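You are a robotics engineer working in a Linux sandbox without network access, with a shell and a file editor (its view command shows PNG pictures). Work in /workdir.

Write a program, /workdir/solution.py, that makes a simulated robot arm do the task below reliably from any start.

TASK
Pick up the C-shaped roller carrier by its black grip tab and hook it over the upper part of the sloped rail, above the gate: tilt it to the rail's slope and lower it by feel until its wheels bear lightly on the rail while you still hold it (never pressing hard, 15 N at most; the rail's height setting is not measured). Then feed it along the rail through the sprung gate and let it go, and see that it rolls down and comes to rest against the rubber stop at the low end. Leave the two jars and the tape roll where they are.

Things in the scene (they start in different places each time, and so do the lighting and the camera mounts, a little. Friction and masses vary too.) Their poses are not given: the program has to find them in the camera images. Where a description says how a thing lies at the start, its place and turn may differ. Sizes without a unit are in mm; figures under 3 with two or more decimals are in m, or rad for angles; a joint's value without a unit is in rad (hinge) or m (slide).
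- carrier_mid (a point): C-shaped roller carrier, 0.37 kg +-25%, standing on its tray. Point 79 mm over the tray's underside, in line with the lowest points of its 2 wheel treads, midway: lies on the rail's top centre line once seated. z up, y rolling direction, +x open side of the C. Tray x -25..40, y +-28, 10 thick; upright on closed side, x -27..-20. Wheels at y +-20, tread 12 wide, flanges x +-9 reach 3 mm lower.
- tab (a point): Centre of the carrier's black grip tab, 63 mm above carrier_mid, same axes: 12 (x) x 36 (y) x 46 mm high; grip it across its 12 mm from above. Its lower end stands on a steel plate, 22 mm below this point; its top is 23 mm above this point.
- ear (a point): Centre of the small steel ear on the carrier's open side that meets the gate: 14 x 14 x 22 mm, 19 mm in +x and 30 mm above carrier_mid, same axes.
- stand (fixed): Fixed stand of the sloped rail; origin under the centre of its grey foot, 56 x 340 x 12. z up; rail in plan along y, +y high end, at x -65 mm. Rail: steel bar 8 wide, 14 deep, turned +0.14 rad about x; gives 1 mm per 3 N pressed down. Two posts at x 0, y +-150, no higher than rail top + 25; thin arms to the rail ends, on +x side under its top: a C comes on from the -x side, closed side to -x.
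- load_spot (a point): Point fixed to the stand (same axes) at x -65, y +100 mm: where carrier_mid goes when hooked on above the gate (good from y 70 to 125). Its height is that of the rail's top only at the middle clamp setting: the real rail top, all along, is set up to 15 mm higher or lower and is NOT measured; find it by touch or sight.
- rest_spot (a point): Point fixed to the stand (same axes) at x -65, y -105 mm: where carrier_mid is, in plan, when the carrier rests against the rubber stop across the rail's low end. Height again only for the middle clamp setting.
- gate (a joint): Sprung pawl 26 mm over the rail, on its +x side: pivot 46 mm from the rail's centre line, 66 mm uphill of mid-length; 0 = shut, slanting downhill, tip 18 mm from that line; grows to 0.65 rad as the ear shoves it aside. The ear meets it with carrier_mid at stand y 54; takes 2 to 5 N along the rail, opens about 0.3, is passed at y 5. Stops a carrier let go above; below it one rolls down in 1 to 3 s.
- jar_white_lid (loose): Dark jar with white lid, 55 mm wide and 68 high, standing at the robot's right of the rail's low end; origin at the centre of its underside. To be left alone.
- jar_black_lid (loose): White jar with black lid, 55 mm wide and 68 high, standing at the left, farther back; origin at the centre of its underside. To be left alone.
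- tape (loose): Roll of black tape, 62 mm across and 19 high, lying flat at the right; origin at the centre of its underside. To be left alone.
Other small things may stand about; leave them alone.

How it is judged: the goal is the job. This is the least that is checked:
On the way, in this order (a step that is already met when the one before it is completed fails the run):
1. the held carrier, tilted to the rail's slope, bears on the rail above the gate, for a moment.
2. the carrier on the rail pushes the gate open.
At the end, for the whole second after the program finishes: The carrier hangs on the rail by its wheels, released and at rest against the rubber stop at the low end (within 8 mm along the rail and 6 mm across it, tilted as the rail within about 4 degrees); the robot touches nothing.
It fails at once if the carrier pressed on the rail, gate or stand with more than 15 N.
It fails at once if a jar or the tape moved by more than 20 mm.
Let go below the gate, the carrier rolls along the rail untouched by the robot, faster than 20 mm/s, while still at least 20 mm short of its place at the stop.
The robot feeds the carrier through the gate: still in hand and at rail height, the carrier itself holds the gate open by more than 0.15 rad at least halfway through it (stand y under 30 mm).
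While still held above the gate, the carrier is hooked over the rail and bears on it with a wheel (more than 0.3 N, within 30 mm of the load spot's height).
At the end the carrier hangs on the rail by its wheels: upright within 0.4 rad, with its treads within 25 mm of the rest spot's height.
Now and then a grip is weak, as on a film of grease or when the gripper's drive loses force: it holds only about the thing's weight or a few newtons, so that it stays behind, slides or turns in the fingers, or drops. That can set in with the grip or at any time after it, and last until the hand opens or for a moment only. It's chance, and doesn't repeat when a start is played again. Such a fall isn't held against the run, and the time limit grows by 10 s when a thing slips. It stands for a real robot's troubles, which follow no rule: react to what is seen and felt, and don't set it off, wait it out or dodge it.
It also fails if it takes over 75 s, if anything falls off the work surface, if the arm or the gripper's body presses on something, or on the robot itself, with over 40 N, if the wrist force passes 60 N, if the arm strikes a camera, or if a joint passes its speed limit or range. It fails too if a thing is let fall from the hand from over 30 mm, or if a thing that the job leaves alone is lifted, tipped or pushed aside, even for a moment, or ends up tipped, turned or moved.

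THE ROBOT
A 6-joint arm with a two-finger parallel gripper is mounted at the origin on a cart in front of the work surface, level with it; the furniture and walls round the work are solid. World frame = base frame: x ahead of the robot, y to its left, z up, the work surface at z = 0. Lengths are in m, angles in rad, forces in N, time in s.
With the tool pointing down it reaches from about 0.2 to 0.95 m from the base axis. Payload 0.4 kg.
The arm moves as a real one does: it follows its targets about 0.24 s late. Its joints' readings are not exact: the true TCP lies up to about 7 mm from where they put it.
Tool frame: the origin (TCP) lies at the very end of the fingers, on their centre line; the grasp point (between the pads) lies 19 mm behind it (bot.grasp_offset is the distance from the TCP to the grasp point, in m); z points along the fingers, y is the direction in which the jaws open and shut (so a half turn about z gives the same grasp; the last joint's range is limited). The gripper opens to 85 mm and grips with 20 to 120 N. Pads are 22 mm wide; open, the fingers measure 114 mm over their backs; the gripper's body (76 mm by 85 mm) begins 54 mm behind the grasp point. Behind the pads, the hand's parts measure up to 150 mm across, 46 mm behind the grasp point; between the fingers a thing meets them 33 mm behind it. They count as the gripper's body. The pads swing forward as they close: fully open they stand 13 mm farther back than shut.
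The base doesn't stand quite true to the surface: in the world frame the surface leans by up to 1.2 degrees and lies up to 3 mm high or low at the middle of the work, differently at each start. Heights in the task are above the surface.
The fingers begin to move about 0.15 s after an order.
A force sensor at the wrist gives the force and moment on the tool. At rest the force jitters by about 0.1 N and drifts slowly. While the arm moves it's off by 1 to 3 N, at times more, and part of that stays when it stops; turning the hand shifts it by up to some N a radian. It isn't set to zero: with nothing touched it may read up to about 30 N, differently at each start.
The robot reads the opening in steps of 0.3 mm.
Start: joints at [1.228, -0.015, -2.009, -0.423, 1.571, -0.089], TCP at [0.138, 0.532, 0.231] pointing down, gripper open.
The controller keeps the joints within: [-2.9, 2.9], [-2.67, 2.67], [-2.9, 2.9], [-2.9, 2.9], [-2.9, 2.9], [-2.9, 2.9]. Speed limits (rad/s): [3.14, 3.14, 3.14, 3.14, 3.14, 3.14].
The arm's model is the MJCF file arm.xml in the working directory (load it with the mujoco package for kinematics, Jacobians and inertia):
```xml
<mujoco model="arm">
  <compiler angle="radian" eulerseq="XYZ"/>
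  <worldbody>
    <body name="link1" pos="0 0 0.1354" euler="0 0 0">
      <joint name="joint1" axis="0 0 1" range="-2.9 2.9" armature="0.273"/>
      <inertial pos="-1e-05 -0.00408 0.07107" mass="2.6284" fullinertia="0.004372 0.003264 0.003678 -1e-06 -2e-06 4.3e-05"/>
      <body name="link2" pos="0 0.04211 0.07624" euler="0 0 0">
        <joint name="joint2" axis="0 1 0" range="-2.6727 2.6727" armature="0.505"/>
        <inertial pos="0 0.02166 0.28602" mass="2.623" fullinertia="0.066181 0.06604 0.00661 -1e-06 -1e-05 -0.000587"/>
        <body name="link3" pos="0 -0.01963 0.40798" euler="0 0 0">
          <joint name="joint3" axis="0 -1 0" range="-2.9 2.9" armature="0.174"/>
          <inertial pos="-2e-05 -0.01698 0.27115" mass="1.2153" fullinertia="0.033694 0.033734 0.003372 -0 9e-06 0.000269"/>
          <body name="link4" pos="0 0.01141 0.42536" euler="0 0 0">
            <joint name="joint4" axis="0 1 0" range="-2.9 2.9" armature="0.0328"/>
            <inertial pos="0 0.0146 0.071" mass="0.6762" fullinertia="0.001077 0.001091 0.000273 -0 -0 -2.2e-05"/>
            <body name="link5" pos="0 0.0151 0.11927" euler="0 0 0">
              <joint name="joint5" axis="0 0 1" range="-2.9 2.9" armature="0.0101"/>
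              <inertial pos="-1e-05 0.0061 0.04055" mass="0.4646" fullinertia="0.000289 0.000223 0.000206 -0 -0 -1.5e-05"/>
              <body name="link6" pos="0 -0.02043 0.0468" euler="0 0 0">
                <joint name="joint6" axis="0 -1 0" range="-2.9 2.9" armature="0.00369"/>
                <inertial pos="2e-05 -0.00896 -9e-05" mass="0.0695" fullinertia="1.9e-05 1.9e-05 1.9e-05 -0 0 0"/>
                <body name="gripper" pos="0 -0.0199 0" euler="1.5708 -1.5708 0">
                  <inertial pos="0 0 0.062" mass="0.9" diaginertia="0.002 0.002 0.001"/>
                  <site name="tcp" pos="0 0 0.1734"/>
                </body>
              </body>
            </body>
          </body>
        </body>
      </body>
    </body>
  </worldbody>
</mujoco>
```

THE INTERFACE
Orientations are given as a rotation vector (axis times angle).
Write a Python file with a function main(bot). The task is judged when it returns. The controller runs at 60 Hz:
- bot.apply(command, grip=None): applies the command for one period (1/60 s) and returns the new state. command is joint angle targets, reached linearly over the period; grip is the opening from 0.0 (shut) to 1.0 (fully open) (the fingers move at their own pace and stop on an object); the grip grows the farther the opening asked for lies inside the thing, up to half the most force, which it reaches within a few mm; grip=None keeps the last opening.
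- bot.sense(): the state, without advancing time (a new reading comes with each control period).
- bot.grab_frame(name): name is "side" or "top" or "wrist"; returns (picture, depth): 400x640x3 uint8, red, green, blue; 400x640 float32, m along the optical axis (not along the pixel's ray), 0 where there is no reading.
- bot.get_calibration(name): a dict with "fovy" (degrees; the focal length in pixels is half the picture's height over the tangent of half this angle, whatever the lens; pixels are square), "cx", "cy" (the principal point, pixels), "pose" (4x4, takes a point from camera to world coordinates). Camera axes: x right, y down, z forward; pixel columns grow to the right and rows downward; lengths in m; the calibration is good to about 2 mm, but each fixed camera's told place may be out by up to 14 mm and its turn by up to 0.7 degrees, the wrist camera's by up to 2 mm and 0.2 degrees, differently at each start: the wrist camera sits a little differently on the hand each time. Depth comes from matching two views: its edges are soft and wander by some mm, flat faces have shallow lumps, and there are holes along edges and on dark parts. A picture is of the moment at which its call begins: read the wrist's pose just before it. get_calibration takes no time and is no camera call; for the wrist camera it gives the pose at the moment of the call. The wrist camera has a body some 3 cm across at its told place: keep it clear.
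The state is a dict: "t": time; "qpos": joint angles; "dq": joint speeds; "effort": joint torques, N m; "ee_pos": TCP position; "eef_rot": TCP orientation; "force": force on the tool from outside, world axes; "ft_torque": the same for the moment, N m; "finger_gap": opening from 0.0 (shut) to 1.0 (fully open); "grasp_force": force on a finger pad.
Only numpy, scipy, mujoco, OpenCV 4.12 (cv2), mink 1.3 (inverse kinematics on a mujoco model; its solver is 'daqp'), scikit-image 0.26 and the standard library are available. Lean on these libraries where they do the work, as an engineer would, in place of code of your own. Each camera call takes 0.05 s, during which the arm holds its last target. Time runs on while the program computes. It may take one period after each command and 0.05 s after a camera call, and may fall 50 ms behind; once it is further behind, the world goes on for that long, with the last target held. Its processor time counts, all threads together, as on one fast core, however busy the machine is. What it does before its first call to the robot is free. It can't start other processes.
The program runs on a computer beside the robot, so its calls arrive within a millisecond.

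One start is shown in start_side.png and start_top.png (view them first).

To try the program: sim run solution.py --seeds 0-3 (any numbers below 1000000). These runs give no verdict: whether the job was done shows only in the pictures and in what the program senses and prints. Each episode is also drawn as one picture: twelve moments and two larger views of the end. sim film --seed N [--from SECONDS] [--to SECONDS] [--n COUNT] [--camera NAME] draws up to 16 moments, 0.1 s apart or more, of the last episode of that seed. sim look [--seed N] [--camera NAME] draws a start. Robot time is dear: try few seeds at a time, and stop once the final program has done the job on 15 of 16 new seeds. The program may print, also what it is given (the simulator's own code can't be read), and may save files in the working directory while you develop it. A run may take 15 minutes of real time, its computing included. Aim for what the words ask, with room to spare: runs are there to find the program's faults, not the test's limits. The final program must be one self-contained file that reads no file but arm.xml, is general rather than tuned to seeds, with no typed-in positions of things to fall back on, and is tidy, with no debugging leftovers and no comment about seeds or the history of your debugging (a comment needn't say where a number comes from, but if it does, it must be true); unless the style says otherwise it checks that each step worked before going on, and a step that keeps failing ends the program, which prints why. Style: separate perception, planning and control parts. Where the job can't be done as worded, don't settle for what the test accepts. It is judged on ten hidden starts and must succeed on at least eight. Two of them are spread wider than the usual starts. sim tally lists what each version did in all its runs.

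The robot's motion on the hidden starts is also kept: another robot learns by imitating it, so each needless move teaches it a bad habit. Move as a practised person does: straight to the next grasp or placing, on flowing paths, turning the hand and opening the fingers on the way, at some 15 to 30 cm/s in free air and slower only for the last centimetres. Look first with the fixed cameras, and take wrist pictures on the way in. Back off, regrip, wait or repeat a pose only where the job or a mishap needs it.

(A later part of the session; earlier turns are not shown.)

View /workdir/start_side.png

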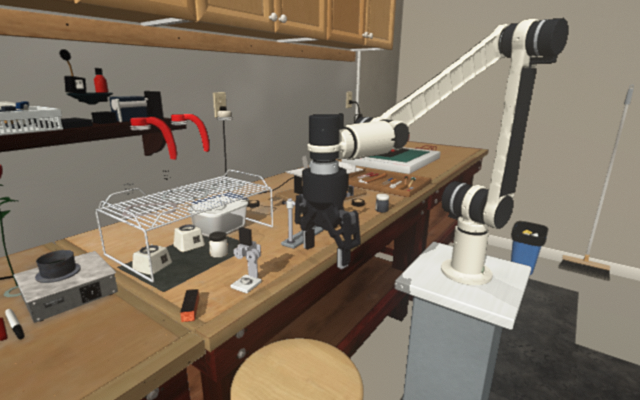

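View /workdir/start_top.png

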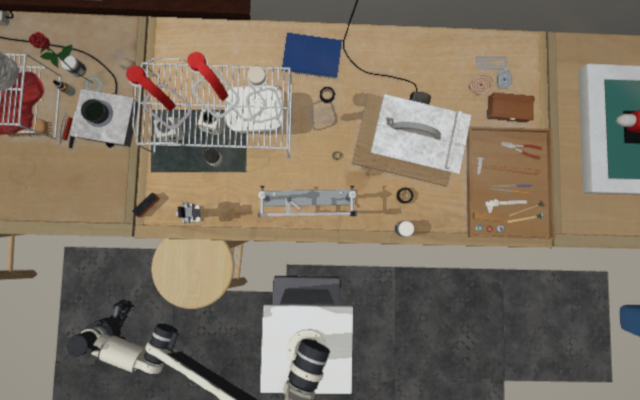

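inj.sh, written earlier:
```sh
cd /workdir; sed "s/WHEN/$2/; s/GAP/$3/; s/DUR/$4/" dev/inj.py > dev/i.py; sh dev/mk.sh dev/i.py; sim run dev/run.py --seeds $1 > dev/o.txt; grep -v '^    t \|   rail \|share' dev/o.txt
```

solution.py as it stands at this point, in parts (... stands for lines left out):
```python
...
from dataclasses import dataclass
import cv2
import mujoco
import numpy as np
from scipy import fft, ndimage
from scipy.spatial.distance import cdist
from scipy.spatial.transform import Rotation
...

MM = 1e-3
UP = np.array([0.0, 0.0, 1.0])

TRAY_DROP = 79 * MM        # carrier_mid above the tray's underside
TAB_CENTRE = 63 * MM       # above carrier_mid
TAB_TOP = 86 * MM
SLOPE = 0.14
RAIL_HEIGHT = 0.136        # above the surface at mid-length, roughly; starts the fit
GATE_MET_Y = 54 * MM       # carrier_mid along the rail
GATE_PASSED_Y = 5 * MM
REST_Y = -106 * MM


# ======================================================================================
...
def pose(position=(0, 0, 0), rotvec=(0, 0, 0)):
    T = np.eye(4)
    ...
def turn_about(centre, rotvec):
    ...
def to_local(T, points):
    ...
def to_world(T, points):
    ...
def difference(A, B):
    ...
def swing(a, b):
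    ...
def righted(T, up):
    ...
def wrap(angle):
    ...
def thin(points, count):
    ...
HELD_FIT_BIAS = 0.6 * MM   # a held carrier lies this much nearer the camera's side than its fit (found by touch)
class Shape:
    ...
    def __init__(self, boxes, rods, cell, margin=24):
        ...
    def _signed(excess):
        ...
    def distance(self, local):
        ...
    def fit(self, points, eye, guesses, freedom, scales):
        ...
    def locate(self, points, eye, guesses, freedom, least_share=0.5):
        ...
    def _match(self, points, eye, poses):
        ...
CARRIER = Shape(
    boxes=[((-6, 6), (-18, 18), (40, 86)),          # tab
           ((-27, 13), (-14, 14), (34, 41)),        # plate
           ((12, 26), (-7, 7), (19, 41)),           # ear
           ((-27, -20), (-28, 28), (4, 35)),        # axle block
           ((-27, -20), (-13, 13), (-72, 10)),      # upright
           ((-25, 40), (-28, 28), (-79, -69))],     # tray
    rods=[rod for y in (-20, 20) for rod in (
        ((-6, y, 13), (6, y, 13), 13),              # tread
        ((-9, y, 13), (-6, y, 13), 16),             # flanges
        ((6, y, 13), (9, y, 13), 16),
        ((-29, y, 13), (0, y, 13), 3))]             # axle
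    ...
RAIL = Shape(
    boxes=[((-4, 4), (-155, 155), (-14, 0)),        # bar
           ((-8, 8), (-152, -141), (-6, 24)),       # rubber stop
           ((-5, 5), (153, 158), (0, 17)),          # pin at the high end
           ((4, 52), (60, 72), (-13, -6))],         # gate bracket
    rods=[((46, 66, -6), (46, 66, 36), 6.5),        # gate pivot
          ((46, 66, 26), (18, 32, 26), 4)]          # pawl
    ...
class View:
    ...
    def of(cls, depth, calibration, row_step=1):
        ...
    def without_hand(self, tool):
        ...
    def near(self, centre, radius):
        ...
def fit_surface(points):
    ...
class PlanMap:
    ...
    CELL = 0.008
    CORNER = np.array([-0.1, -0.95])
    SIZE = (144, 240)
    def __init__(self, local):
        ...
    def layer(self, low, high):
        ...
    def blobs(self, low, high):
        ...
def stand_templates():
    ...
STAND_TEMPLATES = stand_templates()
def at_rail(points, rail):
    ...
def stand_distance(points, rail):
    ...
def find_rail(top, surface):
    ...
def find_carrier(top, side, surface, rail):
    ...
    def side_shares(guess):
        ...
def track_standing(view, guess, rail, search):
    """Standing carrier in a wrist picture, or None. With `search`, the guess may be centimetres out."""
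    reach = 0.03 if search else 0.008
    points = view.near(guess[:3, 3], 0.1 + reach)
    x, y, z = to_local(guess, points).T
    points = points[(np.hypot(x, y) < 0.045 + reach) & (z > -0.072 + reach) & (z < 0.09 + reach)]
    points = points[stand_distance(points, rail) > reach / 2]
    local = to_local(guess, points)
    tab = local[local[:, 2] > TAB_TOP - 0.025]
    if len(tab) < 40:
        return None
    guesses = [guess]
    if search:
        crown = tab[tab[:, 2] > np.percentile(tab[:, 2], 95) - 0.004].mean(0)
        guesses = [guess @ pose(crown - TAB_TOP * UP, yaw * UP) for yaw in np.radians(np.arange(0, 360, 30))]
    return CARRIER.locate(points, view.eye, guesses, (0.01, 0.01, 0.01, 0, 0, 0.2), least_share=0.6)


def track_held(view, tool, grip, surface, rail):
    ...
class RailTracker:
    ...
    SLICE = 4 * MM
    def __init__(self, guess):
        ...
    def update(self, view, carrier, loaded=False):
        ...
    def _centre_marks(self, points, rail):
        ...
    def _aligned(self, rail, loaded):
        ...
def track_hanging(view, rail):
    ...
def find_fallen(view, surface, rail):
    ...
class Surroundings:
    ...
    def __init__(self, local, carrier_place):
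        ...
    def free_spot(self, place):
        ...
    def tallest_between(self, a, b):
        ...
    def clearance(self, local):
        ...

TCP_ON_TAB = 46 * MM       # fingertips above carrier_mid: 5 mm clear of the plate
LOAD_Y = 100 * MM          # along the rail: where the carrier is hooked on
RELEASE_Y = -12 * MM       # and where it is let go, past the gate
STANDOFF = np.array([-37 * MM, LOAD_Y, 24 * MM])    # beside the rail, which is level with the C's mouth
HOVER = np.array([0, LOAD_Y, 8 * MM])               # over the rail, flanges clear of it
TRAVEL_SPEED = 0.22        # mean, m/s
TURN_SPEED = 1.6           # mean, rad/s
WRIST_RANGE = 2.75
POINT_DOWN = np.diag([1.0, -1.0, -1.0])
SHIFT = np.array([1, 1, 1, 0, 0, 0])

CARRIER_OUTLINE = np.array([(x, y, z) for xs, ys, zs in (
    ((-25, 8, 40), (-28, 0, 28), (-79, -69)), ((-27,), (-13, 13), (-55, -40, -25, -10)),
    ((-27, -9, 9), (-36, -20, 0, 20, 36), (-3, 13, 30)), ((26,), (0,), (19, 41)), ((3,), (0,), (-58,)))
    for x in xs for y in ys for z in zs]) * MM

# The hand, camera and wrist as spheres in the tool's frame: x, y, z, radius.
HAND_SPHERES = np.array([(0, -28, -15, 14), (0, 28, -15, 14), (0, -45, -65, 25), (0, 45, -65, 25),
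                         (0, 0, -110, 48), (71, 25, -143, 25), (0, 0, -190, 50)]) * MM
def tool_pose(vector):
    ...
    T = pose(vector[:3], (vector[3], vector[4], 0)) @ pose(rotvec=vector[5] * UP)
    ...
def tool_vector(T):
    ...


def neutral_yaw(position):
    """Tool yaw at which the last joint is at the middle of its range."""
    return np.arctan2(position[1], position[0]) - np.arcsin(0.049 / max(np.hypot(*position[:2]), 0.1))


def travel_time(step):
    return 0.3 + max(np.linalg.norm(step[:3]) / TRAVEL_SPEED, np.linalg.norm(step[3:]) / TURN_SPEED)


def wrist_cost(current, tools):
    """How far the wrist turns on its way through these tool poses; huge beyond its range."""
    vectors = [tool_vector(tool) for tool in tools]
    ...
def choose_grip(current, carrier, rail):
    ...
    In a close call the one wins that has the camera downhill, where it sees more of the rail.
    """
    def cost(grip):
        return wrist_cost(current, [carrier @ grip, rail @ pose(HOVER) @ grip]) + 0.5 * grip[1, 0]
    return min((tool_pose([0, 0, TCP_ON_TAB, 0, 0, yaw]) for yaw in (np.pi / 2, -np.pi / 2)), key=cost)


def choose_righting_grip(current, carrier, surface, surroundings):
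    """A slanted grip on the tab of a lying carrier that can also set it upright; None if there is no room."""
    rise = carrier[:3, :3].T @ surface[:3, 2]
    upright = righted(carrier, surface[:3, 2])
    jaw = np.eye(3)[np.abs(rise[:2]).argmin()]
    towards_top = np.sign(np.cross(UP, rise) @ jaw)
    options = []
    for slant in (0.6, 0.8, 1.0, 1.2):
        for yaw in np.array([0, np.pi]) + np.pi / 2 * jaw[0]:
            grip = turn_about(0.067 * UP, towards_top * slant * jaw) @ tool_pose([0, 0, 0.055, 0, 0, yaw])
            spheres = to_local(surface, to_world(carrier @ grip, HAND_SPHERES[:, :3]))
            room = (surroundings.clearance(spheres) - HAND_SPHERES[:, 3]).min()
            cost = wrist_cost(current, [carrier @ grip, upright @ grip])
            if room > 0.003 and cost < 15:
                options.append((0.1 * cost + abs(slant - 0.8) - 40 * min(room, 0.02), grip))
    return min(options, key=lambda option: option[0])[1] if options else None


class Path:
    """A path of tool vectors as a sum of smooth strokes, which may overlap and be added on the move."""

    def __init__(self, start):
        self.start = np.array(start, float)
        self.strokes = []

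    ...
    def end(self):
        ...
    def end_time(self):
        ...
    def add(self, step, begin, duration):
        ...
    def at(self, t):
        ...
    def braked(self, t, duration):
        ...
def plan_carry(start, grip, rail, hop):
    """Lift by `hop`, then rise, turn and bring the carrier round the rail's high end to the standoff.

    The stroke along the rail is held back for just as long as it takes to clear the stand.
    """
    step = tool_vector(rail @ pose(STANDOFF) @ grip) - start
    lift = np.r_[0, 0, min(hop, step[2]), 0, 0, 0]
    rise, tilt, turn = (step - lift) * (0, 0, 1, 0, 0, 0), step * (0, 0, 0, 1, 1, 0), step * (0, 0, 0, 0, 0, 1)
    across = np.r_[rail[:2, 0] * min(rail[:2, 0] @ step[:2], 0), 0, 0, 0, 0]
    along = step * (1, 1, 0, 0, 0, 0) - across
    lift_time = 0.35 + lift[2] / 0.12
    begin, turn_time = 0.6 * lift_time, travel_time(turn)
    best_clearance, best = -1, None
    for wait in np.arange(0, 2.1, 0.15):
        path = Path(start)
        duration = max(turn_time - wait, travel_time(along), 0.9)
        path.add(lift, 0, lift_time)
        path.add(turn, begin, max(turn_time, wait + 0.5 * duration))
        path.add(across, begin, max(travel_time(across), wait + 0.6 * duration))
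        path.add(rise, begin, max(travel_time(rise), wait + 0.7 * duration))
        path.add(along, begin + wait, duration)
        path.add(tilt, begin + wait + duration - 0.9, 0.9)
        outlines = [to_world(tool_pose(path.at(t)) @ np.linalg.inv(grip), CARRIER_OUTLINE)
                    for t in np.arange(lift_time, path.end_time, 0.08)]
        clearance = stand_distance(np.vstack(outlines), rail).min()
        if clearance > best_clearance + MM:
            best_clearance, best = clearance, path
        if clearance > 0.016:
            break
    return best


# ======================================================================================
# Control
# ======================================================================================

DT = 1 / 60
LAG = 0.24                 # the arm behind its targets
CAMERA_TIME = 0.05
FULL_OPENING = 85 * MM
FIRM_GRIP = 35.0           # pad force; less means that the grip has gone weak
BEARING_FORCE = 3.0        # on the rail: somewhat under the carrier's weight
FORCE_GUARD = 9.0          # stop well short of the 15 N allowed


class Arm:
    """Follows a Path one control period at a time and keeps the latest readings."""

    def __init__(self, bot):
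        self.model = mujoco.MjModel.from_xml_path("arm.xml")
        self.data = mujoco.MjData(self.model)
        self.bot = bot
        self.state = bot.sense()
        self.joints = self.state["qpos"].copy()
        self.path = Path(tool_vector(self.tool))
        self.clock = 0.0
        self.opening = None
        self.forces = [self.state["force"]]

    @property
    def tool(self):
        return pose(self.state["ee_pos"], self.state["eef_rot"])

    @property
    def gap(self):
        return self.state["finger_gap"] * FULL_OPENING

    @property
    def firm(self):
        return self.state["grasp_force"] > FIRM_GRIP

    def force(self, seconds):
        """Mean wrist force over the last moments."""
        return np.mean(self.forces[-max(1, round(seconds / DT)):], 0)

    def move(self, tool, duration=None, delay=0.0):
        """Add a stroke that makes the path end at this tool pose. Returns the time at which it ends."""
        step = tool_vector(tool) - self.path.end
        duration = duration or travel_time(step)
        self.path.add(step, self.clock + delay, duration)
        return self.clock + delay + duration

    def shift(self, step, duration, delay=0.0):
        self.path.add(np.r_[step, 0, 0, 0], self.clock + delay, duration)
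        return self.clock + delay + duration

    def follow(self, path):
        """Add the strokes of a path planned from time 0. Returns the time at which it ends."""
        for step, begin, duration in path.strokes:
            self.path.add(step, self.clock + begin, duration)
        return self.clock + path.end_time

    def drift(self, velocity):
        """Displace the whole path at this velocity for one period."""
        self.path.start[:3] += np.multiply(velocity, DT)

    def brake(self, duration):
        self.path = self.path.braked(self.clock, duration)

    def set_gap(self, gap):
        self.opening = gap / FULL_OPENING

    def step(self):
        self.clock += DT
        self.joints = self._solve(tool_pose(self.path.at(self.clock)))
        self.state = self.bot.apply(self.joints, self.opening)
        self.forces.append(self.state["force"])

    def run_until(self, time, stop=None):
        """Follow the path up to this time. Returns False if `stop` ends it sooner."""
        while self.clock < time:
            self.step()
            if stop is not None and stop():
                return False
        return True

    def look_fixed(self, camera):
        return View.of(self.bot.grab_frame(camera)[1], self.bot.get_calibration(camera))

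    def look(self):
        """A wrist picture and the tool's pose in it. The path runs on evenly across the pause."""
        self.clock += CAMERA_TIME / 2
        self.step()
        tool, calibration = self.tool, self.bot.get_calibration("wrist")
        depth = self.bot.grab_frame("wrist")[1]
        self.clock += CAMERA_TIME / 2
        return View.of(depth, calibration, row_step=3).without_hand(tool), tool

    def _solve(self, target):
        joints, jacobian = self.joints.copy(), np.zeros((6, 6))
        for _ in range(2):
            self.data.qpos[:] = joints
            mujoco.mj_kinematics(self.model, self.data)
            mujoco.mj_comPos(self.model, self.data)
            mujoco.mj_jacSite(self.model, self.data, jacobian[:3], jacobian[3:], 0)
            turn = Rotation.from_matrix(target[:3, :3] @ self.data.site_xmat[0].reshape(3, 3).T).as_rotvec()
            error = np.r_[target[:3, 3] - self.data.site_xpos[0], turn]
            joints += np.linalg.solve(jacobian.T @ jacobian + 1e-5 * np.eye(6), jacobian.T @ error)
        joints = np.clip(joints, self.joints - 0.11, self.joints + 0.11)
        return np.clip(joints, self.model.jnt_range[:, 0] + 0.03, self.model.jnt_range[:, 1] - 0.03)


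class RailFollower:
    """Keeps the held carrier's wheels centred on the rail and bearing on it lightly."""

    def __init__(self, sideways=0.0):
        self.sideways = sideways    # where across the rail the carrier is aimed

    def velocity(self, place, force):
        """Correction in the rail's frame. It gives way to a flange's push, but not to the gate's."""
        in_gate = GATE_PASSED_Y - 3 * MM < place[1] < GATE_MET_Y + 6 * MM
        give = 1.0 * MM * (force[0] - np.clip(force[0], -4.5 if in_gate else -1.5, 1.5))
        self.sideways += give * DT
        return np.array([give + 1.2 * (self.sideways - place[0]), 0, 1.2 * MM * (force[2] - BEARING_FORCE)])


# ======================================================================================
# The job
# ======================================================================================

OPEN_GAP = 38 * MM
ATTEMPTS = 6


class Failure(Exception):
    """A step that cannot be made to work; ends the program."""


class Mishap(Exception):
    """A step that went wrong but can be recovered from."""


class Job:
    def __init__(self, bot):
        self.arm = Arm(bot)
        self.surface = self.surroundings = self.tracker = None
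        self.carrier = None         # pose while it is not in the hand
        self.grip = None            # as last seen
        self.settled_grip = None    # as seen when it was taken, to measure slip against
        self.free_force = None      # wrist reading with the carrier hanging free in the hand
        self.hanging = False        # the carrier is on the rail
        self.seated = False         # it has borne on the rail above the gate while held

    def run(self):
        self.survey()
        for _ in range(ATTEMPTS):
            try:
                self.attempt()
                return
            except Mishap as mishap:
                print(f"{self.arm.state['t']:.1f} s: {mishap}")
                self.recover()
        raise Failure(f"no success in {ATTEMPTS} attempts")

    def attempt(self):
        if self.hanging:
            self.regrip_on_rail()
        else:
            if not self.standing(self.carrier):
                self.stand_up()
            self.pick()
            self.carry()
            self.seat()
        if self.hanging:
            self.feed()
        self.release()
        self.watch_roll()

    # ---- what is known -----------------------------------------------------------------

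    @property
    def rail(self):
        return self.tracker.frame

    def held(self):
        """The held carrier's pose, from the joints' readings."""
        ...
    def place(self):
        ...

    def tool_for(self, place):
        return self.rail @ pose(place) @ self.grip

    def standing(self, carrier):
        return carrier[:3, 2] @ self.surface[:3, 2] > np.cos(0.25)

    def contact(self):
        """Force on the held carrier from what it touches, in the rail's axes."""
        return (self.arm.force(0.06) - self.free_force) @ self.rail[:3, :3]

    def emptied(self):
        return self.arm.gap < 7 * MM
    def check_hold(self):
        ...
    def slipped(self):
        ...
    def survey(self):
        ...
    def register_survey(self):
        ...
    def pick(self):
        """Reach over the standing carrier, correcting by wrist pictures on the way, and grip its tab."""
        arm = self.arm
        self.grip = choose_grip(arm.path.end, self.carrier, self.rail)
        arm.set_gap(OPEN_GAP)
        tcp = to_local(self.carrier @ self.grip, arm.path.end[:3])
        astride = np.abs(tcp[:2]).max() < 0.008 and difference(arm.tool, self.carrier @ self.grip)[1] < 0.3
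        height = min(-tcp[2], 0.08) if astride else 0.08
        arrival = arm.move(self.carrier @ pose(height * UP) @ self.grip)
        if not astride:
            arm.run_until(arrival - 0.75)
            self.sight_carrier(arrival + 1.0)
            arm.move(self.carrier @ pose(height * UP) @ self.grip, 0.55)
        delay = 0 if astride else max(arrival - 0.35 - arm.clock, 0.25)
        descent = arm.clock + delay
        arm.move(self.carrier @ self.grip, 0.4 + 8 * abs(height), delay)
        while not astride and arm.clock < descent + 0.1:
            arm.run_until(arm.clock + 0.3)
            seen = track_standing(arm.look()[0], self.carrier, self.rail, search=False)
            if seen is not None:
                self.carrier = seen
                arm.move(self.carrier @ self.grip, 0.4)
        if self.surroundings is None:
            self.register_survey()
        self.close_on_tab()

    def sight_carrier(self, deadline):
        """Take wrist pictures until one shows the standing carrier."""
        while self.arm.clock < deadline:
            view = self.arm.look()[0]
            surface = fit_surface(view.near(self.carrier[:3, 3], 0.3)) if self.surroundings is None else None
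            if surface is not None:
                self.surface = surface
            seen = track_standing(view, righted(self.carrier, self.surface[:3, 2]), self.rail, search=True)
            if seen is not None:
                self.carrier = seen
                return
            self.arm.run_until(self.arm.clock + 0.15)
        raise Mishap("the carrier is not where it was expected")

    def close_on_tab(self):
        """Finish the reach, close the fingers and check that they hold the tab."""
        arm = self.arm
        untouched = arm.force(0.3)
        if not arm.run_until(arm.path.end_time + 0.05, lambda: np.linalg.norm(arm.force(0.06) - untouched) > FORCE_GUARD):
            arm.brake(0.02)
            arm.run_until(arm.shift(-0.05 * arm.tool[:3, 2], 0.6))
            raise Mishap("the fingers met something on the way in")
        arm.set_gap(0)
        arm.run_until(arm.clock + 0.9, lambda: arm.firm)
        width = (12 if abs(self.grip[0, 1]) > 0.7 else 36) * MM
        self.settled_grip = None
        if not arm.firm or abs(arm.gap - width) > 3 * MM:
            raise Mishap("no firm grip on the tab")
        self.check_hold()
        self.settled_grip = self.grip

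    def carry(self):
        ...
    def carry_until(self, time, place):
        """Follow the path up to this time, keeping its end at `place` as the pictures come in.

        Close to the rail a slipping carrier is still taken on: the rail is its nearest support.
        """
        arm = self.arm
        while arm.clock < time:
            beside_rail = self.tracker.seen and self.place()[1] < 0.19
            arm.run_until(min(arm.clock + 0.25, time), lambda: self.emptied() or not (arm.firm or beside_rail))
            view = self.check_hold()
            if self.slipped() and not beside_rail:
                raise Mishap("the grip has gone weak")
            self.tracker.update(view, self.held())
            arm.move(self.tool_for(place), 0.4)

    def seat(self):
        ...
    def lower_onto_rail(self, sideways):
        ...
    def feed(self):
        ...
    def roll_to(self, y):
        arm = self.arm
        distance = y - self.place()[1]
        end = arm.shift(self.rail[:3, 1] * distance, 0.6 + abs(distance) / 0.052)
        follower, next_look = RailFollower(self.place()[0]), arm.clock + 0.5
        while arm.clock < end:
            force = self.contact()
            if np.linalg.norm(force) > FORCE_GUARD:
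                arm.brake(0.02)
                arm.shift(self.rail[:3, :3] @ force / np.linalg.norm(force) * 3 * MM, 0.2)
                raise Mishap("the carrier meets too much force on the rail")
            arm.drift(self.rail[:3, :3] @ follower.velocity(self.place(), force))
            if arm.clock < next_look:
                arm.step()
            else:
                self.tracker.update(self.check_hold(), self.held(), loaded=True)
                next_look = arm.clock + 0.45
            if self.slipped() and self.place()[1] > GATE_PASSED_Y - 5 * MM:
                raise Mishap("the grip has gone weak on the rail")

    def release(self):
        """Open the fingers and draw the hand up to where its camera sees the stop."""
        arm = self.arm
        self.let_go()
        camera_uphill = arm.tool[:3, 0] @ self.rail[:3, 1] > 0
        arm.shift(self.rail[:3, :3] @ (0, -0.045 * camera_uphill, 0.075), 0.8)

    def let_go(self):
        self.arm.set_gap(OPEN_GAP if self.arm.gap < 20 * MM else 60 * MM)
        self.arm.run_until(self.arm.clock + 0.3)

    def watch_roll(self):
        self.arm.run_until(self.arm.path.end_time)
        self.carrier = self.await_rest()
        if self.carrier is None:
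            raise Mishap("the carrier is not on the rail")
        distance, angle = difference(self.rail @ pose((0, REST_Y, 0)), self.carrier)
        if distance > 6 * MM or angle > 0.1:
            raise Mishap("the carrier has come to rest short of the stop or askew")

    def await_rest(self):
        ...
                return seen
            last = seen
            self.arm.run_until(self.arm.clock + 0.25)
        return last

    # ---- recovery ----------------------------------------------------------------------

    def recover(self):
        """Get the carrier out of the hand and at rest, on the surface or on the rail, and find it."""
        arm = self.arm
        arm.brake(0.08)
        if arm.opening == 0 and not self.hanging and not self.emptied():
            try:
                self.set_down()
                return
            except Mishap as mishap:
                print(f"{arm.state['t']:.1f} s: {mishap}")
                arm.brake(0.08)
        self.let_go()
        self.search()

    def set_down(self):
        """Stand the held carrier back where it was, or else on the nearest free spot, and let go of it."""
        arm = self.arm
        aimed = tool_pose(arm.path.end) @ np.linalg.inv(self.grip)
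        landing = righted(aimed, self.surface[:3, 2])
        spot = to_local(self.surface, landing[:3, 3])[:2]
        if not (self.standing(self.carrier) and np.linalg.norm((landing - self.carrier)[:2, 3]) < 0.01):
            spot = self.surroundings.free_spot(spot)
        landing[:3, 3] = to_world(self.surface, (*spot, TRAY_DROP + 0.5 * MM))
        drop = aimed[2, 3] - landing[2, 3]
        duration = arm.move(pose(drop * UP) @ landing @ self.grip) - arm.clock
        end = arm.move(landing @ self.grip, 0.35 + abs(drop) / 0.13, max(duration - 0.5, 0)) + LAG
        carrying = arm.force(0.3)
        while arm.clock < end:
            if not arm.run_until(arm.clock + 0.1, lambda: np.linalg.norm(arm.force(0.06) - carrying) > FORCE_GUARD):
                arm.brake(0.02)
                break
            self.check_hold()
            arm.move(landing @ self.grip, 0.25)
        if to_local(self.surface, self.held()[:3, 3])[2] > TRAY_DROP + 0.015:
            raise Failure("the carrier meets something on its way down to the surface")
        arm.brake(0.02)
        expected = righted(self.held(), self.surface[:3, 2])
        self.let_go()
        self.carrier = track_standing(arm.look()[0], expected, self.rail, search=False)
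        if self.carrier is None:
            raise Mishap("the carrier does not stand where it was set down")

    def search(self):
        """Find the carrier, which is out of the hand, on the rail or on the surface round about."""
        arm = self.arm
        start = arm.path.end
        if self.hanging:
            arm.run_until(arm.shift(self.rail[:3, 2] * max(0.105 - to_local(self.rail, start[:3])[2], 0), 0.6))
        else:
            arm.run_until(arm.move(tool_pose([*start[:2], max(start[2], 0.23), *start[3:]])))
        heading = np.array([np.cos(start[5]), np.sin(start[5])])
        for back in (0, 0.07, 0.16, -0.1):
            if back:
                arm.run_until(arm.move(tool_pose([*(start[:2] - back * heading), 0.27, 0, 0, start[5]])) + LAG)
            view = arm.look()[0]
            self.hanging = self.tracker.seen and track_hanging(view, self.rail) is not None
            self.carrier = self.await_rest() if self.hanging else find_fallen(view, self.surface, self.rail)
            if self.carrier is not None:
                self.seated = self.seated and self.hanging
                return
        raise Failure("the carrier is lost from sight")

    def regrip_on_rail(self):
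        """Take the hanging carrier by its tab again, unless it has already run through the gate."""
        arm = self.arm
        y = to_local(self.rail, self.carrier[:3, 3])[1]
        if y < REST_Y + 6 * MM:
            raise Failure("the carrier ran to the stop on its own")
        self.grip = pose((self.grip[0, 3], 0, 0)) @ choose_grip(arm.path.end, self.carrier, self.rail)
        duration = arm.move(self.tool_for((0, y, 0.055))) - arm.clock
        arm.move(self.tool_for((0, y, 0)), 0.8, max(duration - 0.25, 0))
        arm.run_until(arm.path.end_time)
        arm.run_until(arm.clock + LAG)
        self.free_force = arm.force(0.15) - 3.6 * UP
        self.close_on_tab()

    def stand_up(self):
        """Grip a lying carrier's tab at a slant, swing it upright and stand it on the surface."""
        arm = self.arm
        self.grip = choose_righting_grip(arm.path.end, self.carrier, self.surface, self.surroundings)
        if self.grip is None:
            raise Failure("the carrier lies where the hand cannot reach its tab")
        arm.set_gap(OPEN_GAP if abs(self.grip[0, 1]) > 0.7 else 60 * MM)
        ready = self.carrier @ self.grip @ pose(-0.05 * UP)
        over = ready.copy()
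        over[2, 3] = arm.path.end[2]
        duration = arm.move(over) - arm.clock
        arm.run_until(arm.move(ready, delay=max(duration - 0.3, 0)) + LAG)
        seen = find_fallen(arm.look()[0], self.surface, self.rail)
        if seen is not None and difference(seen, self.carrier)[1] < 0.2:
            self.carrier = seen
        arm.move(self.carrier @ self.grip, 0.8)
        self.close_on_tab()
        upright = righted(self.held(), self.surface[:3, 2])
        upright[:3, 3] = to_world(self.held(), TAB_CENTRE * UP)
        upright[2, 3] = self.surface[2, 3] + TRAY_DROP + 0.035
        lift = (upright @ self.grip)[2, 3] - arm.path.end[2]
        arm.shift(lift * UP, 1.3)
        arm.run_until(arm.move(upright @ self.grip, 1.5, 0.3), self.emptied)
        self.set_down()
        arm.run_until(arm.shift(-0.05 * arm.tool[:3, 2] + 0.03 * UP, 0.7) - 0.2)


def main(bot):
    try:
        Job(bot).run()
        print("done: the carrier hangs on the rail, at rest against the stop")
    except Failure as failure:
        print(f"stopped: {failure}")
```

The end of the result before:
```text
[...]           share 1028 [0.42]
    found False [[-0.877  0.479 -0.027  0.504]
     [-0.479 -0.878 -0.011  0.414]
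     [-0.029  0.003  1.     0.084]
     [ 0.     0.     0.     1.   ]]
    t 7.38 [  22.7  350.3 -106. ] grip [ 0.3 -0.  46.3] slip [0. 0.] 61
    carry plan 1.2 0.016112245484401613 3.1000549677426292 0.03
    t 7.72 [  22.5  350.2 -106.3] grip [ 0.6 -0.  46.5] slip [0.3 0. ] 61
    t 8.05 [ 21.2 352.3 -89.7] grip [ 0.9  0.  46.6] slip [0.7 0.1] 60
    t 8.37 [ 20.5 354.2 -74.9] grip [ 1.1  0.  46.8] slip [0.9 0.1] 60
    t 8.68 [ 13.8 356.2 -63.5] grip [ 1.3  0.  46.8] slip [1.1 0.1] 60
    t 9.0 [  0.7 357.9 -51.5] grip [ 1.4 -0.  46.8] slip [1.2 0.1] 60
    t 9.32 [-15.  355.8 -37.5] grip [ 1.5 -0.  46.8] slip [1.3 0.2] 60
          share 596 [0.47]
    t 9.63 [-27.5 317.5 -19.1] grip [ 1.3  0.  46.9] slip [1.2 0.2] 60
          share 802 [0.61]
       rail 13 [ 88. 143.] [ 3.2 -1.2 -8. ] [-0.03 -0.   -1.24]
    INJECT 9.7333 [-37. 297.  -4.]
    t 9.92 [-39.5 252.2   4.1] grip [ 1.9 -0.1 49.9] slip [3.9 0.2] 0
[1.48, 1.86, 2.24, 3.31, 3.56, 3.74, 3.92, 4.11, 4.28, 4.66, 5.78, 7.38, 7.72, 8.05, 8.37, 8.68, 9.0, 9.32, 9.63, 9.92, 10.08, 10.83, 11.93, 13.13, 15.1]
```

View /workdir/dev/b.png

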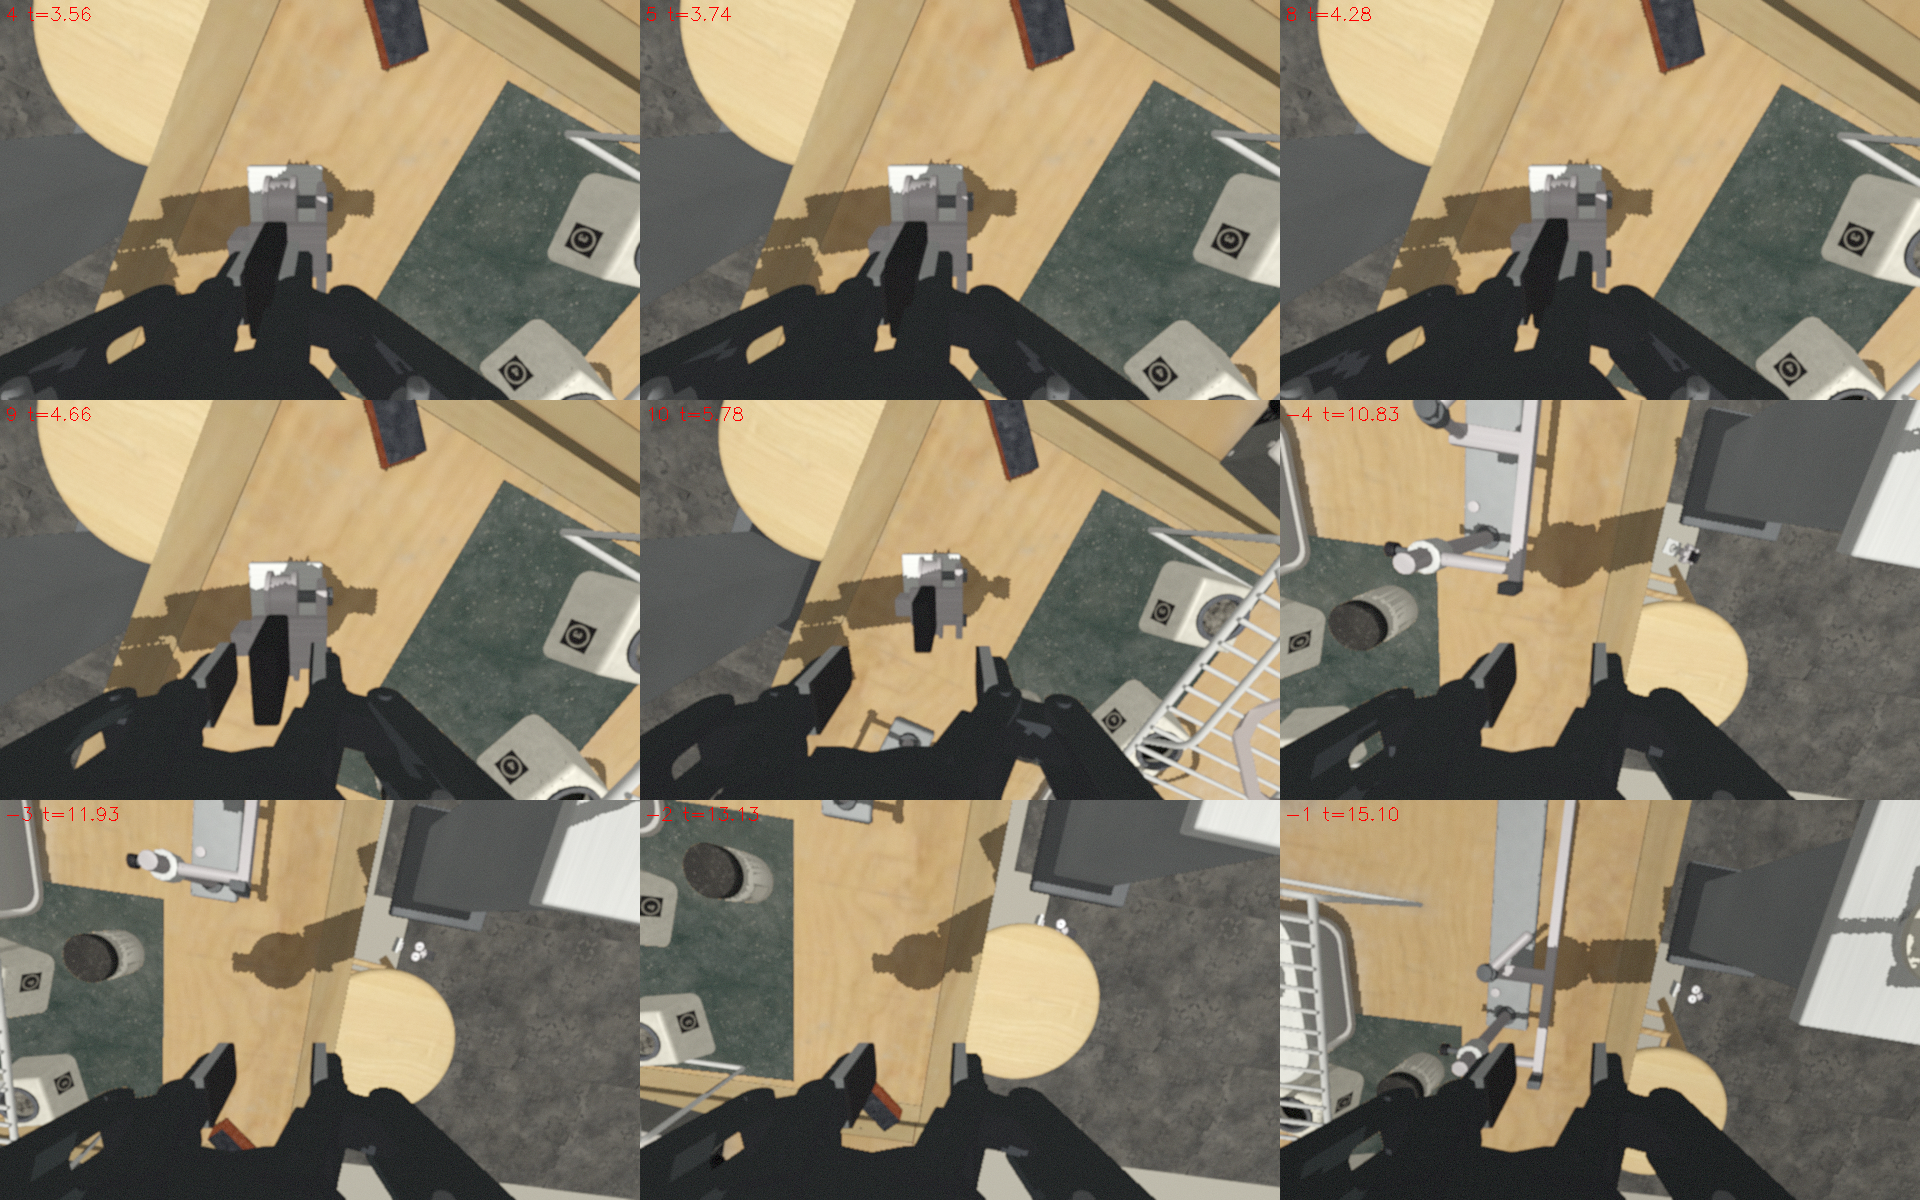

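```bash
cd /workdir; python - <<'E'
s=open('dev/src.py').read()
def rep(a,b):
    global s
    assert s.count(a)==1,(s.count(a),a)
    s=s.replace(a,b)
def between(a,b,new):
    global s
    i=s.index(a);j=s.index(b,i);s=s[:i]+new+s[j:]
between("    local = to_local(guess, points)\n    tab = local[local[:, 2] > TAB_TOP - 0.025]","        crown = tab[",'''    guesses = [guess]
    if search:
        local = to_local(guess, points)
        tab = local[local[:, 2] > TAB_TOP - 0.025]
        if len(tab) < 40:
            return None
''')
# governor
between("    def step(self):","    def run_until",'''    def step(self, skip=0.0):
        """One control period. The path's clock slows down where a joint would go too fast."""
        joints = self._solve(tool_pose(self.path.at(self.clock + DT + skip)))
        share = min(1.0, JOINT_SPEED * (DT + skip) / max(np.abs(joints - self.joints).max(), 1e-9))
        self.clock += share * (DT + skip)
        self.joints = self.joints + share * (joints - self.joints)
        self.state = self.bot.apply(self.joints, self.opening)
        self.forces.append(self.state["force"])

''')
between("    def look(self):","    def _solve",'''    def look(self):
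        """A wrist picture and the tool's pose in it. The path runs on evenly across the pause."""
        self.step(skip=CAMERA_TIME / 2)
        tool, calibration = self.tool, self.bot.get_calibration("wrist")
        depth = self.bot.grab_frame("wrist")[1]
        view = View.of(depth, calibration, row_step=3).without_hand(tool)
        self.missed = CAMERA_TIME / 2
        return view, tool

''')
rep('''        joints = self._solve(tool_pose(self.path.at(self.clock + DT + skip)))
        share = min(1.0, JOINT_SPEED * (DT + skip) / max(np.abs(joints - self.joints).max(), 1e-9))
        self.clock += share * (DT + skip)
''','''        period, self.missed = DT + self.missed, 0.0
        joints = self._solve(tool_pose(self.path.at(self.clock + period)))
        share = min(1.0, JOINT_SPEED * period / max(np.abs(joints - self.joints).max(), 1e-9))
        self.clock += share * period
''')
rep("def step(self, skip=0.0)","def step(self)")
rep("        self.step(skip=CAMERA_TIME / 2)\n","        self.missed += CAMERA_TIME / 2\n        self.step()\n")
rep("        self.clock = 0.0\n","        self.clock = 0.0\n        self.missed = 0.0       # path time to make up for, round a camera call\n")
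rep("        joints = np.clip(joints, self.joints - 0.11, self.joints + 0.11)\n","")
rep("FULL_OPENING = 85 * MM\n","JOINT_SPEED = 2.5          # rad/s; the limit is 3.14\nFULL_OPENING = 85 * MM\n")
rep("FIRM_GRIP = 35.0 ","FIRM_GRIP = 45.0 ")
rep('''    def move(self, tool''','''    def bumped(self):
        """Whether the wrist force has just jumped."""
        before = np.mean(self.forces[-40:-10] or self.forces, 0)
        return np.linalg.norm(self.force(0.06) - before) > FORCE_GUARD

    def move(self, tool''')
# carry plan
rep("def travel_time(step):\n    return 0.3 + max(np.linalg.norm(step[:3]) / TRAVEL_SPEED,","def travel_time(step, speed=TRAVEL_SPEED):\n    return 0.3 + max(np.linalg.norm(step[:3]) / speed,")
rep("TURN_SPEED = 1.6 ","CARRY_SPEED = 0.18         # mean, m/s, with the carrier\nTURN_SPEED = 1.6 ")
rep("travel_time(along), 0.9)","travel_time(along, CARRY_SPEED), 0.9)")
rep("        path.add(rise, begin, max(travel_time(rise), wait + 0.7 * duration))\n","        path.add(rise, max(begin, begin + wait + 0.65 * duration - 1.1), 1.1)\n")
rep("SHIFT = np.array([1, 1, 1, 0, 0, 0])\n","")
between("def choose_righting_grip","class Path:",'''def plan_righting(current, carrier, surface, surroundings):
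    """A slanted grip on a lying carrier's tab and the upright pose to take it to; None if there is no room."""
    rise = carrier[:3, :3].T @ surface[:3, 2]
    upright = righted(carrier, surface[:3, 2])
    spot = surroundings.free_spot(to_local(surface, to_world(carrier, TAB_CENTRE * UP)))
    upright[:3, 3] = to_world(surface, (*spot, TRAY_DROP))
    jaw = np.eye(3)[np.abs(rise[:2]).argmin()]
    towards_top = np.sign(np.cross(UP, rise) @ jaw)
    options = []
    for slant in (0.6, 0.8, 1.0, 1.2):
        for yaw in np.array([0, np.pi]) + np.pi / 2 * jaw[0]:
            grip = turn_about(0.067 * UP, towards_top * slant * jaw) @ tool_pose([0, 0, 0.055, 0, 0, yaw])
            tools = [carrier @ grip, upright @ grip]
            room = min((surroundings.clearance(to_local(surface, to_world(tool, HAND_SPHERES[:, :3])))
                        - HAND_SPHERES[:, 3]).min() for tool in tools)
            cost = wrist_cost(current, tools)
            if room > 0.003 and cost < 15:
                options.append((0.1 * cost + abs(slant - 0.8) - 40 * min(room, 0.02), grip))
    return (min(options, key=lambda option: option[0])[1], upright) if options else None


''')
between("    def attempt(self):","    # ---- what is known",'''    def attempt(self):
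        if not self.hanging:
            if not self.standing(self.carrier):
                self.stand_up()
            self.pick()
            self.carry()
            self.seat()
        elif self.fed and to_local(self.rail, self.carrier[:3, 3])[1] < REST_Y + 6 * MM:
            return self.check_rest()
        else:
            self.regrip_on_rail()
        self.feed()
        self.release()
        self.carrier = self.await_rest()
        self.check_rest()

''')
rep("        self.seated = False         # it has borne on the rail above the gate while held\n","        self.seated = False         # it has borne on the rail above the gate while held\n        self.fed = False            # it has been more than half way through the gate while held\n")
between("    def watch_roll","        if self.carrier is None:\n            raise Mishap(\"the carrier is not on",'    def check_rest(self):\n')
rep("        arm.shift(self.rail[:3, :3] @ (0, -0.045 * camera_uphill, 0.075), 0.8)\n","        arm.run_until(arm.shift(self.rail[:3, :3] @ (0, -0.045 * camera_uphill, 0.075), 0.8))\n")
rep('''            if self.slipped() and self.place()[1] > GATE_PASSED_Y - 5 * MM:''','''            self.fed = self.fed or self.place()[1] < 20 * MM
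            if self.slipped() and self.place()[1] > GATE_PASSED_Y - 5 * MM:''')
rep('''        untouched = arm.force(0.3)
        if not arm.run_until(arm.path.end_time + 0.05, lambda: np.linalg.norm(arm.force(0.06) - untouched) > FORCE_GUARD):
''','''        if not arm.run_until(arm.path.end_time + 0.05, arm.bumped):
''')
rep('''            arm.run_until(min(arm.clock + 0.25, time), lambda: self.emptied() or not (arm.firm or beside_rail))
            view = self.check_hold()
            if self.slipped() and not beside_rail:
''','''            if not arm.run_until(min(arm.clock + 0.25, time),
                                 lambda: arm.bumped() or self.emptied() or not (arm.firm or beside_rail)):
                raise Mishap("the carrier has met something" if arm.bumped() else "the grip has gone weak")
            view = self.check_hold()
            if self.slipped() and not beside_rail:
''')
between("    def recover(self):","    def set_down",'''    def recover(self):
        """Get the carrier out of the hand and at rest, on the surface or on the rail, and find it."""
        arm = self.arm
        arm.brake(0.08)
        if arm.opening == 0 and not self.hanging and not self.emptied():
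            try:
                self.back_off_rail()
                self.set_down()
                return
            except Mishap as mishap:
                print(f"{arm.state['t']:.1f} s: {mishap}")
                arm.brake(0.08)
        self.let_go()
        self.search()

    def back_off_rail(self):
        """If the C is round the rail, take it out the way it came."""
        arm = self.arm
        x, y, z = self.place()
        if x > -0.06 and y < 0.17 and z > -0.02:
            arm.move(self.tool_for((x, y, STANDOFF[2])), 0.5)
            arm.move(self.tool_for((STANDOFF[0], y, STANDOFF[2])), 0.6, 0.4)
            arm.run_until(arm.move(self.tool_for((STANDOFF[0], 0.24, STANDOFF[2])), 1.0, 0.9) - 0.3, self.emptied)

''')
rep('''        carrying = arm.force(0.3)
        while arm.clock < end:
            if not arm.run_until(arm.clock + 0.1, lambda: np.linalg.norm(arm.force(0.06) - carrying) > FORCE_GUARD):
                arm.brake(0.02)
                break
''','''        while arm.clock < end and arm.run_until(arm.clock + 0.1, arm.bumped):
''')
rep('''        if to_local(self.surface, self.held()[:3, 3])[2] > TRAY_DROP + 0.015:
            raise Failure("the carrier meets something on its way down to the surface")
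        arm.brake(0.02)
''','''        arm.brake(0.02)
        if to_local(self.surface, self.held()[:3, 3])[2] > TRAY_DROP + 0.015:
            raise Failure("the carrier meets something on its way down to the surface")
''')
between("    def search(self):","def main(bot)",'''    def search(self):
        """Find the carrier, which is out of the hand, on the rail or on the surface round about."""
        arm = self.arm
        if self.hanging:
            self.carrier = self.await_rest()
            if self.carrier is not None:
                return
        start = arm.path.end
        arm.run_until(arm.shift(max(VIEW_HEIGHT - start[2], 0) * UP, 0.8))
        heading = np.array([np.cos(start[5]), np.sin(start[5])])
        for back in (0, 0.12, -0.12):
            if back:
                arm.run_until(arm.move(tool_pose([*(start[:2] - back * heading), VIEW_HEIGHT, 0, 0, start[5]])))
            arm.run_until(arm.clock + LAG)
            view = arm.look()[0]
            self.hanging = self.tracker.seen and track_hanging(view, self.rail) is not None
            self.carrier = self.await_rest() if self.hanging else find_fallen(view, self.surface, self.rail)
            if self.carrier is not None:
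                #D print("found", self.hanging, self.carrier[:3].round(3).tolist())
                if not self.hanging:
                    self.seated = self.fed = False
                return
        raise Failure("the carrier is lost from sight")

    def regrip_on_rail(self):
        """Take the hanging carrier by its tab again."""
        arm = self.arm
        y = to_local(self.rail, self.carrier[:3, 3])[1]
        if y < GATE_PASSED_Y and not self.fed:
            raise Failure("the carrier has run through the gate on its own")
        self.grip = pose((self.grip[0, 3], 0, 0)) @ choose_grip(arm.path.end, self.carrier, self.rail)
        arm.set_gap(OPEN_GAP)
        if self.astride(self.tool_for((0, y, 0)), reach=0.06):
            arm.move(self.tool_for((0, y, 0)))
        else:
            duration = arm.move(self.tool_for((0, y, 0.06))) - arm.clock
            arm.move(self.tool_for((0, y, 0)), 0.8, max(duration - 0.2, 0))
        arm.run_until(arm.path.end_time + LAG, arm.bumped)
        self.free_force = arm.force(0.1) - CARRIER_WEIGHT * UP
        self.close_on_tab()

    def stand_up(self):
        """Grip a lying carrier's tab at a slant, swing it upright and stand it on the surface."""
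        arm = self.arm
        plan = plan_righting(arm.path.end, self.carrier, self.surface, self.surroundings)
        if plan is None:
            raise Failure("the carrier lies where the hand cannot reach its tab")
        self.grip, upright = plan
        arm.set_gap(self.tab_width() + 25 * MM)
        ready = self.carrier @ self.grip @ pose(-0.05 * UP)
        duration = arm.move(pose((arm.path.end[2] - ready[2, 3]) * UP) @ ready) - arm.clock
        if not arm.run_until(arm.move(ready, delay=max(duration - 0.3, 0)) + LAG, arm.bumped):
            raise Mishap("the hand has met something")
        seen = find_fallen(arm.look()[0], self.surface, self.rail)
        if seen is not None and difference(seen, self.carrier)[1] < 0.2:
            self.carrier = seen
        arm.move(self.carrier @ self.grip, 0.8)
        self.close_on_tab()
        raised = pose(0.03 * UP) @ upright @ self.grip
        arm.shift((raised[2, 3] - arm.path.end[2]) * UP, 1.6)
        if not arm.run_until(arm.move(raised, 2.0, 0.4), lambda: arm.bumped() or self.emptied()):
            raise Mishap("the carrier could not be swung upright")
        self.set_down()
        arm.run_until(arm.shift(-0.05 * arm.tool[:3, 2] + 0.03 * UP, 0.7) - 0.2)


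''')
rep('''        tcp = to_local(self.carrier @ self.grip, arm.path.end[:3])
        astride = np.abs(tcp[:2]).max() < 0.008 and difference(arm.tool, self.carrier @ self.grip)[1] < 0.3
''','''XX''')
between("XX","        if self.surroundings is None:\n            self.register",'''        if self.astride(self.carrier @ self.grip, reach=0.02):
            arm.move(self.carrier @ self.grip)
        else:
            self.reach_from_above()
''')
rep('''    def sight_carrier(''','''    def reach_from_above(self):
        arm = self.arm
        over = pose(0.08 * UP) @ self.grip
        arrival = arm.move(self.carrier @ over)
        arm.run_until(arrival - 0.75)
        self.sight_carrier(arrival + 1.0)
        arm.move(self.carrier @ over, 0.55)
        descent = max(arrival - 0.4, arm.clock + 0.25)
        arm.move(self.carrier @ self.grip, 1.05, descent - arm.clock)
        while arm.clock < descent + 0.1:
            arm.run_until(arm.clock + 0.3)
            seen = track_standing(arm.look()[0], self.carrier, self.rail, search=False)
            if seen is not None:
                self.carrier = seen
                arm.move(self.carrier @ self.grip, 0.4)

    def sight_carrier(''')
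rep('''    def contact(self):''','''    def astride(self, grasp, reach):
        """Whether the open fingers are already on either side of the tab, within `reach` of this grasp."""
        along, across, _ = np.abs(to_local(grasp, self.arm.path.end[:3]))
        return along < reach and across < 8 * MM and difference(self.arm.tool, grasp)[1] < 0.3

    def tab_width(self):
        """Between the fingers, in the present grip."""
        return (12 if abs(self.grip[0, 1]) > 0.7 else 36) * MM

    def contact(self):''')
rep('''        width = (12 if abs(self.grip[0, 1]) > 0.7 else 36) * MM
''','')
rep("abs(arm.gap - width)","abs(arm.gap - self.tab_width())")
rep('''        self.arm.set_gap(OPEN_GAP if self.arm.gap < 20 * MM else 60 * MM)
''','''        self.arm.set_gap(self.tab_width() + FINGER_ROOM)
''')
rep("        arm.set_gap(self.tab_width() + 25 * MM)\n","        arm.set_gap(self.tab_width() + FINGER_ROOM)\n")
s=s.replace("arm.set_gap(OPEN_GAP)","arm.set_gap(self.tab_width() + FINGER_ROOM)")
rep("OPEN_GAP = 38 * MM\n","FINGER_ROOM = 26 * MM      # opening beyond the tab's width\nVIEW_HEIGHT = 0.26         # of the TCP when looking for a dropped carrier\n")
rep("SLOPE = 0.14\n","CARRIER_WEIGHT = 3.6       # N, nominal\nSLOPE = 0.14\n")
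open('dev/src.py','w').write(s)
E
sh dev/inj.sh 1,2 'j.hanging and p[1]<.075' 11.85 9; sh dev/inj.sh 4,6 'j.hanging and p[1]<.045' 11.85 9
```

```text
seed 1: stopped at 18.64 s: the program stopped with an error, or used up its computing time (18.64 s, 0.07 s of it while the program computed)
  peaks (forces smoothed over 0.04 s; joint_speed as a share of its limit): {'wrist_N': 5.13, 'joint_speed': 0.8}
  printed:
    Traceback (most recent call last):
      File "/workdir/dev/run.py", line 1256, in main
        pickle.dump((r.log, r.frames), open('/workdir/dev/r_%s.pkl' % key, 'wb'))
        ~~~~~~~~~~~^^^^^^^^^^^^^^^^^^^^^^^^^^^^^^^^^^^^^^^^^^^^^^^^^^^^^^^^^^^^^^
    OSError: [Errno 27] File too large
    carry plan 1.3499999999999999 0.016862261858019024 3.460636891877699 0.03
    seated 9.975 [ 0.3 98.9 -0.7] [-0.4  0.1  2.3]
    INJECT 11.0917 [-0. 75. -2.]
    11.3 s: the grip has gone weak on the rail
    13.4 s: the grip has gone weak on the rail
    rest 18.5917 [   1.6 -105.8   -0.7] [0.1 1.1 0. ]
    done: the carrier hangs on the rail, at rest against the stop
    key 10587
seed 2: ran (16.67 s, 0.07 s of it while the program computed)
  peaks (forces smoothed over 0.04 s; joint_speed as a share of its limit): {'wrist_N': 4.63, 'joint_speed': 0.68}
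  printed:
    carry plan 0.8999999999999999 0.01707471424633331 3.5527748190922837 0.03
    seated 9.125 [ 0.3 97.5 -0.1] [-0.2 -0.3  3.2]
    INJECT 10.2417 [-0. 72. -0.]
    10.4 s: the grip has gone weak on the rail
    rest 15.325 [   1.1 -106.    -1. ] [0.1 1.6 0.1]
    done: the carrier hangs on the rail, at rest against the stop
    key 54182
seed 1 drawn, picture: /workdir/pics/film_37_1.png
seed 2 drawn, picture: /workdir/pics/film_37_2.png
2 run
seed 4: ran (15.2 s, 0.08 s of it while the program computed)
  peaks (forces smoothed over 0.04 s; joint_speed as a share of its limit): {'wrist_N': 5.35, 'joint_speed': 0.22}
  printed:
    carry plan 0.0 0.01958213955775291 2.7355963665362277 0.03
    seated 8.4833 [  0.4 100.   -1.1] [-0.8  0.7  3.2]
    INJECT 10.15 [-1. 45. -1.]
    10.3 s: the grip has gone weak on the rail
    found True [[0.989, 0.132, -0.062, 0.466], [-0.139, 0.982, -0.128, -0.076], [0.044, 0.135, 0.99, 0.134]]
    stopped: the carrier has run through the gate on its own
    key 79155
seed 6: ran (14.06 s, 0.07 s of it while the program computed)
  peaks (forces smoothed over 0.04 s; joint_speed as a share of its limit): {'wrist_N': 4.02, 'joint_speed': 0.66}
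  printed:
    carry plan 0.8999999999999999 0.01643178181631993 2.588790077406079 0.03
    seated 8.7583 [  0.4 100.   -0.7] [-0.6  0.5  3.1]
    INJECT 10.425 [-1. 45. -1.]
    10.6 s: the grip has gone weak on the rail
    stopped: the carrier has run through the gate on its own
    key 32371
seed 4 drawn, picture: /workdir/pics/film_39_4.png
seed 6 drawn, picture: /workdir/pics/film_39_6.png
2 run
```

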